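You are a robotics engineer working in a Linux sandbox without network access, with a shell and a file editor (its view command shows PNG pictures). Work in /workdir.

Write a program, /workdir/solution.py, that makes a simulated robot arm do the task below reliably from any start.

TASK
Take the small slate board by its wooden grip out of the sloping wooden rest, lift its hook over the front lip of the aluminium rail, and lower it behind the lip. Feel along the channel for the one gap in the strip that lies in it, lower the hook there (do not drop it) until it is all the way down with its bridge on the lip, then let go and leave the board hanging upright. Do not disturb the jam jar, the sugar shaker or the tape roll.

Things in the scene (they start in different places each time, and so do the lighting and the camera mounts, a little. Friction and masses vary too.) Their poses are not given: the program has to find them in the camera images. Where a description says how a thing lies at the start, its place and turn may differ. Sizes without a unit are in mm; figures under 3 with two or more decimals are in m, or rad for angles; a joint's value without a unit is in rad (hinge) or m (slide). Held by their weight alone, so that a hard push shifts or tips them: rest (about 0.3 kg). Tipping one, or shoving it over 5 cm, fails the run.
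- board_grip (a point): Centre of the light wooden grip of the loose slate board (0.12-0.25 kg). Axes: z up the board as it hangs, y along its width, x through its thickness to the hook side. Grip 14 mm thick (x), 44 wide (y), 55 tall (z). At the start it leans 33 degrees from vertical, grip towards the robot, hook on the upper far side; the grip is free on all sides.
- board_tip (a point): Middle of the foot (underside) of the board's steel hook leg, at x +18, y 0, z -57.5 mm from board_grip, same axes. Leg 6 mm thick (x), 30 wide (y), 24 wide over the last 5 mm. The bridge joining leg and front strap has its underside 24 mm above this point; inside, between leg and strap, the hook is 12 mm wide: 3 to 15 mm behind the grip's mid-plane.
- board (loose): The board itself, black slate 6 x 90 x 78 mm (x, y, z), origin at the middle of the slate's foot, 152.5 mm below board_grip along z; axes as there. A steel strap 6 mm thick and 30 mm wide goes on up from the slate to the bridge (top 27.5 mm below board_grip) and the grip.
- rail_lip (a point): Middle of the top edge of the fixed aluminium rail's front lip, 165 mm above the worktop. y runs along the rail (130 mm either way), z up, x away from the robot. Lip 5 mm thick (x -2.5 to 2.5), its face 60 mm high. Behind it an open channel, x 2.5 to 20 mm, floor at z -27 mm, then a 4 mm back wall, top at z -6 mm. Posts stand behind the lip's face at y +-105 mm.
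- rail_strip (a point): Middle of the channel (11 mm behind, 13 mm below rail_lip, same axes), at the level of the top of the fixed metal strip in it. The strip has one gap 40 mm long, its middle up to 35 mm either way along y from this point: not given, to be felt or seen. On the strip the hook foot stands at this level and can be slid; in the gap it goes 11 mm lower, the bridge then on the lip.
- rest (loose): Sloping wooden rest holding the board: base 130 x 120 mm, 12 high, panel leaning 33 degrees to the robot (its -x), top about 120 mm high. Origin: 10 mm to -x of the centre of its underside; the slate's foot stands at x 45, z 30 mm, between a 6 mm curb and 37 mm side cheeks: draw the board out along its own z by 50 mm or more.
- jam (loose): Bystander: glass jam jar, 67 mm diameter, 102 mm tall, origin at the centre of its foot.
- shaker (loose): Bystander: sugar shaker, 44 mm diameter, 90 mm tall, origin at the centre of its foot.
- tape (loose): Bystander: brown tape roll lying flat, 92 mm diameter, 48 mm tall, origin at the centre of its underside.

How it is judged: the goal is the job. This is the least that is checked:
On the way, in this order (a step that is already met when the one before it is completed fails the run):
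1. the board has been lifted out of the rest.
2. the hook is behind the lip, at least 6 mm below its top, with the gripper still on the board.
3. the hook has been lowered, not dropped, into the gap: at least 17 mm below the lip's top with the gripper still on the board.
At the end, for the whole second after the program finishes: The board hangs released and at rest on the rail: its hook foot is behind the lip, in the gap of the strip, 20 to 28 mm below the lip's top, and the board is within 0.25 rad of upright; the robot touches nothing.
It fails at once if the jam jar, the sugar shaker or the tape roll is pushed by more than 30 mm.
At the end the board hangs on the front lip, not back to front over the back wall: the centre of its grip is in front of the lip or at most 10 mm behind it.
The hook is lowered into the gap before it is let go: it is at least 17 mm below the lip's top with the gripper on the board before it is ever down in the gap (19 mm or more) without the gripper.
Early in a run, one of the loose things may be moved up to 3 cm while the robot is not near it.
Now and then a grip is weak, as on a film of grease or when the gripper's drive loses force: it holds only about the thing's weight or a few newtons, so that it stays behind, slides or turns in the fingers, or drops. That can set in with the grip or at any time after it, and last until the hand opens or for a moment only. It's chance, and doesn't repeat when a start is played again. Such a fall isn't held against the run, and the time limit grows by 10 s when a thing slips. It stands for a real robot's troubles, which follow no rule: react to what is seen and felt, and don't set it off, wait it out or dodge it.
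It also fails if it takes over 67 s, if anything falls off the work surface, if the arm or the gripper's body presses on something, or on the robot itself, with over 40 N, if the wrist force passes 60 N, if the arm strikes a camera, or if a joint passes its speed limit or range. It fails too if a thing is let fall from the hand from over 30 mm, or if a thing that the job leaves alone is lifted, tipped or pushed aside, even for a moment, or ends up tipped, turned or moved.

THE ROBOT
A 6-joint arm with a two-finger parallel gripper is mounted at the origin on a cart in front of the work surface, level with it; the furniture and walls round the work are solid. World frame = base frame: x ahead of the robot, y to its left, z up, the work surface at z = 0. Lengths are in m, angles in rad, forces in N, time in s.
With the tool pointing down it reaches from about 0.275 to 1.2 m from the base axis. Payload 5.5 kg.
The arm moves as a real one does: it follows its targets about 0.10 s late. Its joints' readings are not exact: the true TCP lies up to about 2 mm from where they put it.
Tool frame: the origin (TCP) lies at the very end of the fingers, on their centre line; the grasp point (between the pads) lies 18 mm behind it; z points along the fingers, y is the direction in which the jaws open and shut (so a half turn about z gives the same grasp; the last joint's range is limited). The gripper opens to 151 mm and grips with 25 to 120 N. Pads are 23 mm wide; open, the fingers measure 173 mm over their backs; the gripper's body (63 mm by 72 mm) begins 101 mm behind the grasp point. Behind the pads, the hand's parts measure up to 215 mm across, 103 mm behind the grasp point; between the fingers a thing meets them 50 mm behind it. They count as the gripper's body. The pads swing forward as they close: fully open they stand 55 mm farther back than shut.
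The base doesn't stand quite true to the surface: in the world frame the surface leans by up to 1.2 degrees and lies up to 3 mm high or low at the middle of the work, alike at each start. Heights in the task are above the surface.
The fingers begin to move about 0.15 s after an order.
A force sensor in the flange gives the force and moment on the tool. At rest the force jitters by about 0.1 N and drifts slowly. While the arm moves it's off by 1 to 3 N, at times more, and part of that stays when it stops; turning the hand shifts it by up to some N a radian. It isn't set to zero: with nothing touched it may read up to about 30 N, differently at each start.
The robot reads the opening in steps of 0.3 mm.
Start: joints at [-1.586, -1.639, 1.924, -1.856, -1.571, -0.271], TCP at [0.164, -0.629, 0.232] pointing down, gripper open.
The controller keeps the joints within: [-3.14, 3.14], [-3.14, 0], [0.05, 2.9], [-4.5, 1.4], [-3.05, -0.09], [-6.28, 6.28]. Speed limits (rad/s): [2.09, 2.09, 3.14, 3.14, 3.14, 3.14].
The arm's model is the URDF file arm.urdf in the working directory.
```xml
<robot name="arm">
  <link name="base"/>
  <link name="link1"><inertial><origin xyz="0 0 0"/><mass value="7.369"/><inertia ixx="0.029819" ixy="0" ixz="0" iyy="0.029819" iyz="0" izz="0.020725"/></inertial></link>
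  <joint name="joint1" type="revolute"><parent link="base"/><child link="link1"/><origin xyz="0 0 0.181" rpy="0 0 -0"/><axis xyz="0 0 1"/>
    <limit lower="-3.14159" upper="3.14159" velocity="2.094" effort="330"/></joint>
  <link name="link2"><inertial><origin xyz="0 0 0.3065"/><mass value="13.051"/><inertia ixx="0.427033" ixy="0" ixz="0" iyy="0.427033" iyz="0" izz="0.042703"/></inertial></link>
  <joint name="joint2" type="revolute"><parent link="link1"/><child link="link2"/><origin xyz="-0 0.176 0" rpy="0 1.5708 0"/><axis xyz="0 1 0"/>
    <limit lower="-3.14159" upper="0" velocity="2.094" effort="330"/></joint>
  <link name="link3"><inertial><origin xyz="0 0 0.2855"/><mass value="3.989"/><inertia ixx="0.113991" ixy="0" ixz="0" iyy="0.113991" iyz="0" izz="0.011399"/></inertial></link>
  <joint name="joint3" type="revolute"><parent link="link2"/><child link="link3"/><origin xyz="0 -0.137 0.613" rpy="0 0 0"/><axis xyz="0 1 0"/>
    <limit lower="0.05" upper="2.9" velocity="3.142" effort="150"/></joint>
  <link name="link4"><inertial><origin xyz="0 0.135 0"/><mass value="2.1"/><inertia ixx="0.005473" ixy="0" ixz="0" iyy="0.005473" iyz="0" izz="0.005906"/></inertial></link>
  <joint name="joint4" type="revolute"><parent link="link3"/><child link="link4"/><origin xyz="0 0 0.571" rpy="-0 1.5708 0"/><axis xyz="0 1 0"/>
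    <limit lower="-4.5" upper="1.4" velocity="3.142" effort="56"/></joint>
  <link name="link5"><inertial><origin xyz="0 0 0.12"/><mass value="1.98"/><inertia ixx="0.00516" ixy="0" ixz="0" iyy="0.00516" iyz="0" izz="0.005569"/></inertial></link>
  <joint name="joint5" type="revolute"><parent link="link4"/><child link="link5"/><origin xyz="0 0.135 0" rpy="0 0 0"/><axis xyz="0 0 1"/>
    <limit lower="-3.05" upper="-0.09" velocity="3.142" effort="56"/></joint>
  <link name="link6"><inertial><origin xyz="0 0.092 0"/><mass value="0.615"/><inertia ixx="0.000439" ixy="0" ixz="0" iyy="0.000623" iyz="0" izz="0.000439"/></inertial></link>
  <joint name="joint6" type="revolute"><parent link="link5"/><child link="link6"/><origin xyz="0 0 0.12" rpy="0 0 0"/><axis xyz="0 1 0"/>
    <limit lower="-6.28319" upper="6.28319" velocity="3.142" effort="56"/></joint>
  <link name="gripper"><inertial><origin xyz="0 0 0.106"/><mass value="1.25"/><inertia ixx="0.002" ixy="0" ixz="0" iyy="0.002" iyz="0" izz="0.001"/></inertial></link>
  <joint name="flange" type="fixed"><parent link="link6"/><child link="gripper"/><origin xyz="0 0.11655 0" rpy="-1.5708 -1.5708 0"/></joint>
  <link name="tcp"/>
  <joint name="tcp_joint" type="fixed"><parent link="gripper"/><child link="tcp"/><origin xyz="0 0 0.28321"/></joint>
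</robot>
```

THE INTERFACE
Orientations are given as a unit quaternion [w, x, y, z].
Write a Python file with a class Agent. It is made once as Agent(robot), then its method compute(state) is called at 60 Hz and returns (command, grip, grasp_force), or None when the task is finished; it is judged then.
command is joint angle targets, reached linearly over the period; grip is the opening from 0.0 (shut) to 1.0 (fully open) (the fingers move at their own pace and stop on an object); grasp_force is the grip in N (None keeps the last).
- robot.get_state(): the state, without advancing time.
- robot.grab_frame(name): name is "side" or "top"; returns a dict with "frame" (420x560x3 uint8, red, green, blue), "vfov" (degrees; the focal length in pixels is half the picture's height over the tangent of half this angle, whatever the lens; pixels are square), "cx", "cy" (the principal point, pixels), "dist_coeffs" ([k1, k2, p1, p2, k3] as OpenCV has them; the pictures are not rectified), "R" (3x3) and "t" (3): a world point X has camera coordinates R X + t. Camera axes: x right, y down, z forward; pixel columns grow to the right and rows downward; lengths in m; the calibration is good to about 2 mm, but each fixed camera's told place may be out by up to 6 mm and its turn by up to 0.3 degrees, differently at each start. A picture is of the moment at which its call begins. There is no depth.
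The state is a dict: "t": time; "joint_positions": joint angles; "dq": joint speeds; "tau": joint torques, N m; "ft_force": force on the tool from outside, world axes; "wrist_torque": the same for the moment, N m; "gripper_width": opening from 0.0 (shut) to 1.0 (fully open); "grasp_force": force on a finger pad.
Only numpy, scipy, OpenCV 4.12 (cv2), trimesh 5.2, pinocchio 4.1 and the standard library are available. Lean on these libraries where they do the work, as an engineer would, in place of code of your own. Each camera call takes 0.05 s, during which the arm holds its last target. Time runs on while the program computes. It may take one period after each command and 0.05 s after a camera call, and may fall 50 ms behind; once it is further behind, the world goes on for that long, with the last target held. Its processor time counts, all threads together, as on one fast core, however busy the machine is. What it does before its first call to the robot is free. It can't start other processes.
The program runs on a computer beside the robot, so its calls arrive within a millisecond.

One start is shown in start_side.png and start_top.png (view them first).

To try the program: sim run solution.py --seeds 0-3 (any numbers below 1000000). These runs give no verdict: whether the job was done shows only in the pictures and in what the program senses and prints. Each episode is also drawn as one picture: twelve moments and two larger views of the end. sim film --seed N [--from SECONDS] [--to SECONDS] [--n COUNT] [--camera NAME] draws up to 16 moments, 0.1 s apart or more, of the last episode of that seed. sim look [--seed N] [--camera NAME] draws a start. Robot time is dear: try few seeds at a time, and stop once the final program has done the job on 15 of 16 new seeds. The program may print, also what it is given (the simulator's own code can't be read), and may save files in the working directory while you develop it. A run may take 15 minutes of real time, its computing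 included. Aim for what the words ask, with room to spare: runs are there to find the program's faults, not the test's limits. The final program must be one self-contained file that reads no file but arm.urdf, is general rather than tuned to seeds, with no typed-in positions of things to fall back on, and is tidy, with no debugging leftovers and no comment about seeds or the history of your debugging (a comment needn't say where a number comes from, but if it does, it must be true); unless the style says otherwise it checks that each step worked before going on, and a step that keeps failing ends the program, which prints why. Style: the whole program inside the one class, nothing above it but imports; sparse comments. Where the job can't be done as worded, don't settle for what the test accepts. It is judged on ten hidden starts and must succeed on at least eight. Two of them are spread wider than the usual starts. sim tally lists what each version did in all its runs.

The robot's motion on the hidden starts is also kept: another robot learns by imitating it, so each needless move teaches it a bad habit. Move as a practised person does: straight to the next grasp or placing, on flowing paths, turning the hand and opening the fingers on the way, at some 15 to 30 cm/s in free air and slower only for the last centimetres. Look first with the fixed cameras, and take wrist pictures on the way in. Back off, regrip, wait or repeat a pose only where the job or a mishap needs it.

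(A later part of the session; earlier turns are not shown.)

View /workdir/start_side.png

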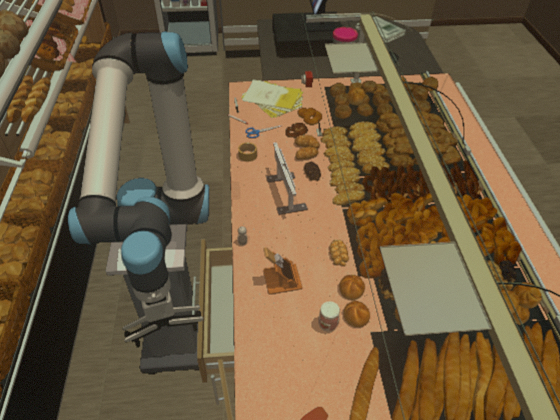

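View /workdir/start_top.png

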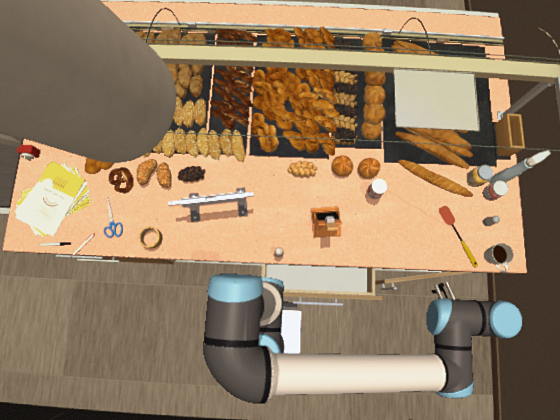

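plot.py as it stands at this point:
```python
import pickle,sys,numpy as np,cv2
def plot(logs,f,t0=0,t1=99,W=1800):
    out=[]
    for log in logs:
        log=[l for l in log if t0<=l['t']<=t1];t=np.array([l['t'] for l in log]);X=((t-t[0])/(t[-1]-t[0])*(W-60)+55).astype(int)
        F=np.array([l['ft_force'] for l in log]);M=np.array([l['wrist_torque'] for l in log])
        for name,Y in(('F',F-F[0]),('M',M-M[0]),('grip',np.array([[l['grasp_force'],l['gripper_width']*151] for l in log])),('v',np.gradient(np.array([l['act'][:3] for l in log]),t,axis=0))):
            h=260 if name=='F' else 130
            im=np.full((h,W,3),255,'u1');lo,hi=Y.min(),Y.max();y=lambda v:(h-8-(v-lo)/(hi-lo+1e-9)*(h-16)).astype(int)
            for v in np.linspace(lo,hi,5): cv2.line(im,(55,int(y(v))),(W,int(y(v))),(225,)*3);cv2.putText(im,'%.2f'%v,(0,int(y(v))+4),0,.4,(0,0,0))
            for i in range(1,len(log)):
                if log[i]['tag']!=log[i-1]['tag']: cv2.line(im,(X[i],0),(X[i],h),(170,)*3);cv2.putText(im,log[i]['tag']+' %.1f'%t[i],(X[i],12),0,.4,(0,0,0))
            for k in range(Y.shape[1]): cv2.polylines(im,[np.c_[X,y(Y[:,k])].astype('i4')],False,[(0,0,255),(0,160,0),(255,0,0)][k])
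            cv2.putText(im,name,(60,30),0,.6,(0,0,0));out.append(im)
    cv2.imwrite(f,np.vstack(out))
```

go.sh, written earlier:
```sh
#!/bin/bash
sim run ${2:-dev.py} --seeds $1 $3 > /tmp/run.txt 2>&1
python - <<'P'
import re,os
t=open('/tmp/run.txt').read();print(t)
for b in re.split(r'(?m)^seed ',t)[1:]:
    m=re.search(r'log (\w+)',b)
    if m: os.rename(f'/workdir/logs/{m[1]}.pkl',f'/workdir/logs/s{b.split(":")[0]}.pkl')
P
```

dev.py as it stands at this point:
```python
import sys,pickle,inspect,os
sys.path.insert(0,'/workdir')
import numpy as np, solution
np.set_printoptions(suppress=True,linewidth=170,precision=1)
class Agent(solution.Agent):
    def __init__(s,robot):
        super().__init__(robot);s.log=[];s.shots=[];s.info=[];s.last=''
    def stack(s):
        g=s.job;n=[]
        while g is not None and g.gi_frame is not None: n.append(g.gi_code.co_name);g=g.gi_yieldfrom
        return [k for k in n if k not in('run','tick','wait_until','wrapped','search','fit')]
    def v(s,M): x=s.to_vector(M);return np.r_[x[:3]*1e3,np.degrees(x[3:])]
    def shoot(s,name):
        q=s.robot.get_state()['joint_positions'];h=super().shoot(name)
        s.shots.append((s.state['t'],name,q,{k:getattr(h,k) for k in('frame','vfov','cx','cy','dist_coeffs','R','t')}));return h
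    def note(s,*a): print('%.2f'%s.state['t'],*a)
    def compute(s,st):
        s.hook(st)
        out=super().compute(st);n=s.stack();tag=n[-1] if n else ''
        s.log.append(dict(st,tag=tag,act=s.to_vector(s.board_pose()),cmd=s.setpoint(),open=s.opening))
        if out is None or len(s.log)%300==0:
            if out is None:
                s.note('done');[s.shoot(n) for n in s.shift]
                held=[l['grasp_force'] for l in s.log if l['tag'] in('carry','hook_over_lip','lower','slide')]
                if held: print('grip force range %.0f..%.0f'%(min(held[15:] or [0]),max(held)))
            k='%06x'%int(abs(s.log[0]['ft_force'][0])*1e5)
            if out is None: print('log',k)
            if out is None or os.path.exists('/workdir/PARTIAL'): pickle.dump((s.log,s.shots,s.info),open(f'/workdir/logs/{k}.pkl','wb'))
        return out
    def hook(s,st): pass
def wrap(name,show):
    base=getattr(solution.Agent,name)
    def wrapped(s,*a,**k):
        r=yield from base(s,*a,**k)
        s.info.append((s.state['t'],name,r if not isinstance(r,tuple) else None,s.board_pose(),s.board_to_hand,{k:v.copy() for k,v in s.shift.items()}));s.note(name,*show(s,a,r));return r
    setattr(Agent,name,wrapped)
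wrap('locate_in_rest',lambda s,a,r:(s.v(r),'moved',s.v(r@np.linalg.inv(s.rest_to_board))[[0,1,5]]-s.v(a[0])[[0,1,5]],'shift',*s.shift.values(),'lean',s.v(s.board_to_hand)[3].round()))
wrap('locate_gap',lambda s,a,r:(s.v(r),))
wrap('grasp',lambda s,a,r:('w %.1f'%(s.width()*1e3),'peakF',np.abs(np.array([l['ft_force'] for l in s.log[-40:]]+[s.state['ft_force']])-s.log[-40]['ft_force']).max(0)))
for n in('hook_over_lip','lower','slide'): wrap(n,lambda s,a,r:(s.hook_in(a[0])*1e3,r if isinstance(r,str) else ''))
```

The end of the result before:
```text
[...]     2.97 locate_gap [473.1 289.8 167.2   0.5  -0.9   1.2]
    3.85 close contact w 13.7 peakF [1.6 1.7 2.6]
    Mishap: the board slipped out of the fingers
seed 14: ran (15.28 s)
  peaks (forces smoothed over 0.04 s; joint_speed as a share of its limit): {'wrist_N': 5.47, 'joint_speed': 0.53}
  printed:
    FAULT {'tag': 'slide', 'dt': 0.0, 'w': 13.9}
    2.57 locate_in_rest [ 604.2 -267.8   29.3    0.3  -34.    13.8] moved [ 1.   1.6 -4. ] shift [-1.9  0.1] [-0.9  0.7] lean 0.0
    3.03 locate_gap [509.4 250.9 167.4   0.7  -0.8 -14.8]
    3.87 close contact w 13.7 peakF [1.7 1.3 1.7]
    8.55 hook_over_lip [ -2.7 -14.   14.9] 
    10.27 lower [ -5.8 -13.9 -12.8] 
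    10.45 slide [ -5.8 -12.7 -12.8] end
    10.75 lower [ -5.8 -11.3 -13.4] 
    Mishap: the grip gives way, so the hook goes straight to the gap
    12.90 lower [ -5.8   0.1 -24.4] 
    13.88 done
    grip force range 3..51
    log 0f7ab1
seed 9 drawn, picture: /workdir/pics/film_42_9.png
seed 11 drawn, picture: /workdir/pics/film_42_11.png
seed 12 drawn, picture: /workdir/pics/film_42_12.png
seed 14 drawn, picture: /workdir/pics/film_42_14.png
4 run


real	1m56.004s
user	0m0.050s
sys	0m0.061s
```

```bash
cd /workdir; python - <<'E'
import pickle
for k in(11,14):
  L=pickle.load(open(f'logs/s{k}.pkl','rb'))[0]
  i=[j for j,l in enumerate(L) if l['tag']=='pick' and l['grasp_force']>20][0]
  print([(l['t'],round(l['grasp_force'],1),round(l['gripper_width']*151,1)) for l in L[i-3:i+110:3]])
E
sed -i "s/s.note(name,\*show(s,a,r));return r/s.note(name,*(show(s,a,r) if r is not None or name!='locate_in_rest' else ['none']));return r/" dev.py; time ./go.sh 9,12 fault.py
```

```text
[(4.1667, 0.2, 15.5), (4.2167, 29.3, 13.0), (4.2667, 49.3, 12.5), (4.3167, 49.4, 12.5), (4.3667, 49.4, 12.5), (4.4167, 49.5, 12.5), (4.4667, 21.1, 13.2), (4.5167, 7.1, 13.7), (4.5667, 6.0, 13.7), (4.6167, 5.7, 13.7), (4.6667, 5.6, 13.7), (4.7167, 5.8, 13.7), (4.7667, 5.8, 13.7), (4.8167, 5.9, 13.7), (4.8667, 6.0, 13.7), (4.9167, 5.9, 13.7), (4.9667, 5.8, 13.7), (5.0167, 5.8, 13.7), (5.0667, 5.8, 13.7), (5.1167, 5.8, 13.7), (5.1667, 5.8, 13.7), (5.2167, 5.8, 13.7), (5.2667, 5.8, 13.7), (5.3167, 5.8, 13.7), (5.3667, 5.8, 13.7), (5.4167, 5.8, 13.7), (5.4667, 5.8, 13.7), (5.5167, 5.8, 13.7), (5.5667, 5.8, 13.7), (5.6167, 5.8, 13.7), (5.6667, 5.8, 13.7), (5.7167, 5.8, 13.7), (5.7667, 5.8, 13.7), (5.8167, 5.8, 13.7), (5.8667, 0.0, 17.5), (5.9167, 0.0, 24.9), (5.9667, 0.0, 25.9), (6.0167, 0.0, 25.9)]
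[(3.8167, 0.0, 15.5), (3.8667, 29.1, 13.0), (3.9167, 49.6, 12.5), (3.9667, 49.4, 12.5), (4.0167, 49.4, 12.5), (4.0667, 49.4, 12.5), (4.1167, 49.4, 12.5), (4.1667, 49.4, 12.5), (4.2167, 49.4, 12.5), (4.2667, 49.4, 12.5), (4.3167, 49.4, 12.5), (4.3667, 49.4, 12.5), (4.4167, 49.4, 12.5), (4.4667, 49.4, 12.5), (4.5167, 49.4, 12.5), (4.5667, 49.4, 12.5), (4.6167, 49.4, 12.5), (4.6667, 49.4, 12.5), (4.7167, 49.4, 12.5), (4.7667, 49.4, 12.5), (4.8167, 49.4, 12.5), (4.8667, 49.4, 12.5), (4.9167, 49.4, 12.5), (4.9667, 49.4, 12.5), (5.0167, 49.4, 12.5), (5.0667, 49.4, 12.5), (5.1167, 49.4, 12.5), (5.1667, 49.4, 12.5), (5.2167, 49.4, 12.5), (5.2667, 49.5, 12.5), (5.3167, 49.5, 12.5), (5.3667, 49.5, 12.5), (5.4167, 49.5, 12.5), (5.4667, 49.5, 12.5), (5.5167, 49.5, 12.5), (5.5667, 49.5, 12.5), (5.6167, 49.5, 12.5), (5.6667, 49.5, 12.5)]
seed 9: ran (32.13 s)
  peaks (forces smoothed over 0.04 s; joint_speed as a share of its limit): {'wrist_N': 10.65, 'joint_speed': 0.45}
  printed:
    FAULT {'tag': 'carry', 'dt': 0.6, 'w': 18, 'dur': 0.35}
    3.00 locate_in_rest [ 674.8 -242.5   30.8    0.5  -34.     4.4] moved [ 0.4 -6.  -1.3] shift [-0.1 -1.3] [-2.6 -1.5] lean 0.0
    3.47 locate_gap [578.  111.9 167.4   0.7  -0.8 -15. ]
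    4.33 close contact w 17.5 peakF [1.2 1.  2.2]
    Mishap: the board slipped out of the fingers
    6.92 locate_in_rest none
    10.47 locate_fallen grip [ 464.7 -155.    22.9] z [-94.4 -29.6  14.8] x [15.3  0.6 98.8]
    19.28 pick_fallen pad 4.8 w 44.0
    23.40 close contact w 44.0 peakF [0.8 1.2 0.6]
    23.40 square_on_lip pad 36.4 w 43.0
    29.73 lower [ -7.6  -0.  -45. ] 
    30.73 done
    grip force range 0..59
    log 0c8a31
seed 12: ran (62.42 s, 0.07 s of it while the program computed)
  peaks (forces smoothed over 0.04 s; joint_speed as a share of its limit): {'wrist_N': 16.28, 'joint_speed': 0.61}
  printed:
    FAULT {'tag': 'hook_over_lip', 'dt': 0.0, 'w': 18, 'dur': 0.35}
    2.50 locate_in_rest [ 518.1 -283.8   27.9    0.8  -33.8  -10.4] moved [ 4.3 -5.7 -4. ] shift [-1.3  0.1] [-2.1 -0.3] lean 5.0
    2.97 locate_gap [473.1 289.8 167.2   0.5  -0.9   1.2]
    3.85 close contact w 13.7 peakF [1.6 1.7 2.6]
    Mishap: the board slipped out of the fingers
    9.05 locate_in_rest none
    13.60 locate_fallen grip [329.2 270.9   4.9] z [-100.    -1.5   -1.3] x [-1.4  4.8 99.9]
    21.27 pick_fallen pad 0.0 w 44.3
    Mishap: the fingers missed the grip
    31.13 locate_fallen grip [330.5 269.    4.7] z [-100.    -2.4   -1.6] x [-1.7  5.4 99.8]
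    38.80 pick_fallen pad 0.0 w 44.3
    Mishap: the fingers missed the grip
    48.67 locate_fallen grip [330.8 267.1   3.7] z [-99.9  -3.4  -2.4] x [-2.6  6.  99.8]
    56.30 pick_fallen pad 0.0 w 44.3
    Mishap: the fingers missed the grip
    Giving up: the board kept slipping
    60.95 done
    grip force range 0..49
    log 0999f0
seed 9 drawn, picture: /workdir/pics/film_44_9.png
seed 12 drawn, picture: /workdir/pics/film_44_12.png
2 run


real	1m47.553s
user	0m0.064s
sys	0m0.011s
```

```bash
cd /workdir; sim film --seed 9 --from 15 --to 31 --n 12 --camera side; python - <<'E'
from plot import *
D={k:pickle.load(open(f'logs/s{k}.pkl','rb')) for k in (9,12)}
plot([D[9][0]],'/tmp/B.png',14,31)
for k,t0 in((9,15.5),(12,17.5)):
  print([(round(l['t'],1),round(l['grasp_force'],1),round(l['gripper_width']*151,1),round(l['open']*1e3,2)) for l in D[k][0][::8] if t0<l['t']<t0+5])
E
ls -t pics | head -2
```

View /tmp/B.png

```text
picture: /workdir/pics/part_0_9.png
[(15.6, 0.0, 44.3, np.float64(44.27)), (15.7, 0.0, 44.3, np.float64(44.22)), (15.9, 0.1, 44.3, np.float64(44.17)), (16.0, 0.1, 44.3, np.float64(44.12)), (16.1, 0.3, 44.3, np.float64(44.06)), (16.3, 0.8, 44.0, np.float64(44.02)), (16.4, 1.3, 44.0, np.float64(43.98)), (16.5, 1.9, 44.0, np.float64(43.95)), (16.7, 2.3, 44.0, np.float64(43.92)), (16.8, 2.7, 44.0, np.float64(43.9)), (16.9, 3.0, 44.0, np.float64(43.89)), (17.1, 3.2, 44.0, np.float64(43.87)), (17.2, 3.4, 44.0, np.float64(43.86)), (17.3, 3.5, 44.0, np.float64(43.86)), (17.5, 3.6, 44.0, np.float64(43.85)), (17.6, 3.5, 44.0, np.float64(43.85)), (17.7, 3.5, 44.0, np.float64(43.84)), (17.9, 3.6, 44.0, np.float64(43.83)), (18.0, 3.7, 44.0, np.float64(43.83)), (18.1, 3.8, 44.0, np.float64(43.82)), (18.3, 3.9, 44.0, np.float64(43.82)), (18.4, 4.0, 44.0, np.float64(43.82)), (18.5, 4.1, 44.0, np.float64(43.82)), (18.7, 4.4, 44.0, np.float64(43.82)), (18.8, 4.6, 44.0, np.float64(43.83)), (18.9, 4.8, 44.0, np.float64(43.84)), (19.1, 4.8, 44.0, np.float64(43.85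)), (19.2, 4.8, 44.0, np.float64(43.86)), (19.3, 4.8, 44.0, np.float64(43.87)), (19.5, 4.8, 44.0, np.float64(43.88)), (19.6, 4.8, 44.0, np.float64(43.89)), (19.7, 4.8, 44.0, np.float64(43.9)), (19.9, 4.7, 44.0, np.float64(43.92)), (20.0, 4.4, 44.0, np.float64(43.92)), (20.1, 4.1, 44.0, np.float64(43.93)), (20.3, 4.0, 44.0, np.float64(43.93)), (20.4, 4.0, 44.0, np.float64(43.93))]
[(17.6, 0.0, 65.9, 66.0), (17.7, 0.0, 65.9, 66.0), (17.9, 0.0, 65.9, 66.0), (18.0, 0.0, 65.9, 66.0), (18.1, 0.0, 65.9, 66.0), (18.3, 0.0, 65.9, 66.0), (18.4, 0.0, 65.9, 66.0), (18.5, 0.0, 65.9, 66.0), (18.7, 0.0, 65.9, 66.0), (18.8, 0.0, 65.9, 44.7), (18.9, 0.0, 51.6, 44.7), (19.1, 3.7, 44.8, np.float64(44.68)), (19.2, 5.8, 44.8, np.float64(44.7)), (19.3, 5.7, 44.8, np.float64(44.72)), (19.5, 4.5, 44.8, np.float64(44.74)), (19.6, 0.6, 44.8, np.float64(44.7)), (19.7, 0.5, 44.8, np.float64(44.66)), (19.9, 0.5, 44.8, np.float64(44.61)), (20.0, 0.4, 44.5, np.float64(44.56)), (20.1, 0.0, 44.5, np.float64(44.51)), (20.3, 0.0, 44.5, np.float64(44.46)), (20.4, 0.0, 44.5, np.float64(44.41)), (20.5, 0.0, 44.5, np.float64(44.35)), (20.7, 0.0, 44.3, np.float64(44.3)), (20.8, 0.0, 44.3, np.float64(44.25)), (20.9, 0.0, 44.3, np.float64(44.19)), (21.1, 0.0, 44.3, np.float64(44.14)), (21.2, 0.0, 44.3, np.float64(44.09)), (21.3, 0.0, 44.0, np.float64(44.03)), (21.5, 0.0, 44.0, np.float64(43.98)), (21.6, 0.0, 44.0, np.float64(43.93)), (21.7, 0.0, 44.0, np.float64(43.87)), (21.9, 0.0, 44.0, np.float64(43.82)), (22.0, 0.0, 43.7, np.float64(43.77)), (22.1, 0.0, 43.7, np.float64(43.71)), (22.3, 0.0, 43.7, np.float64(43.66)), (22.4, 0.0, 43.7, np.float64(43.61))]
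part_0_9.png
film_44_12.png
```

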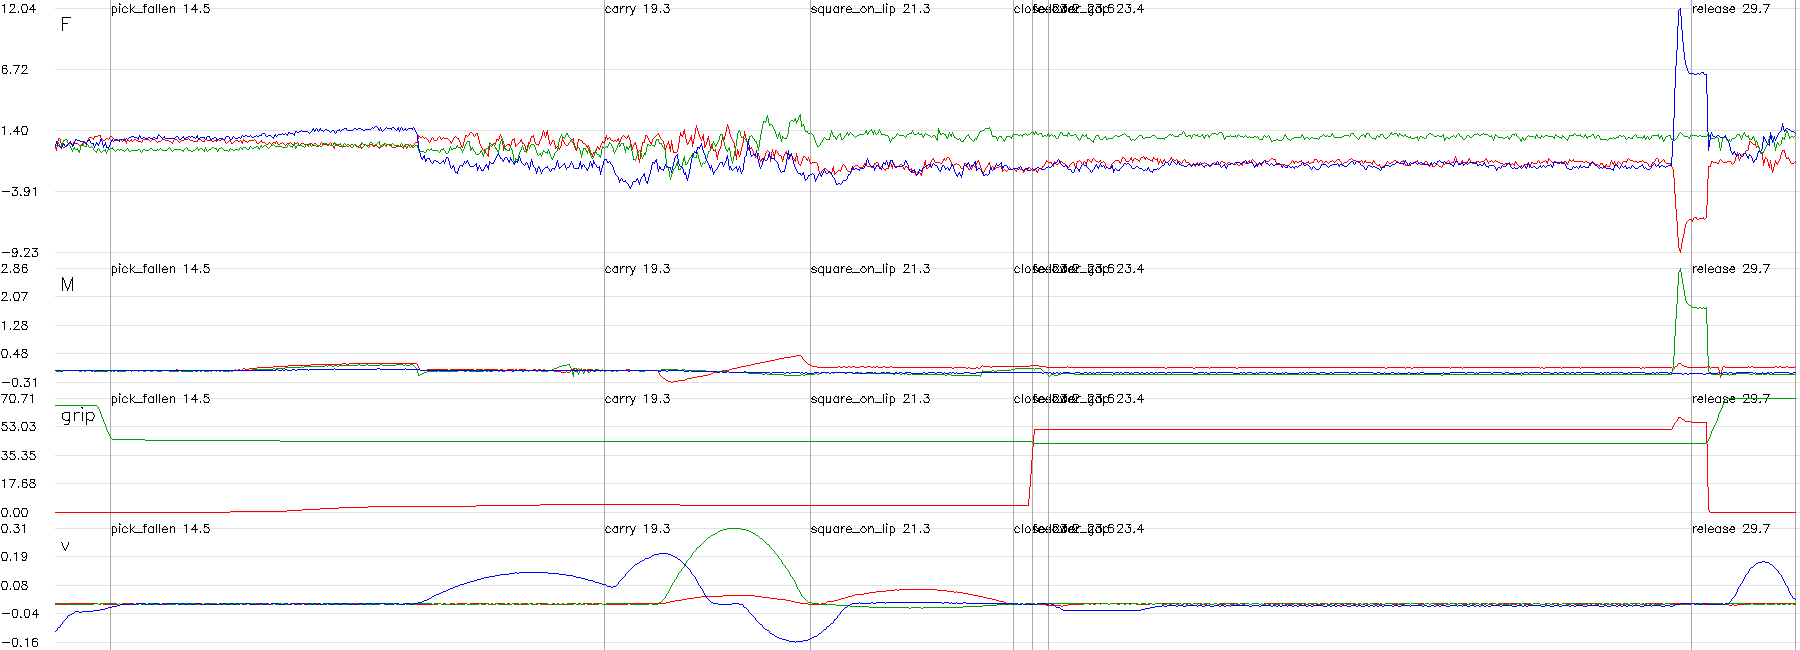

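View /workdir/pics/part_0_9.png

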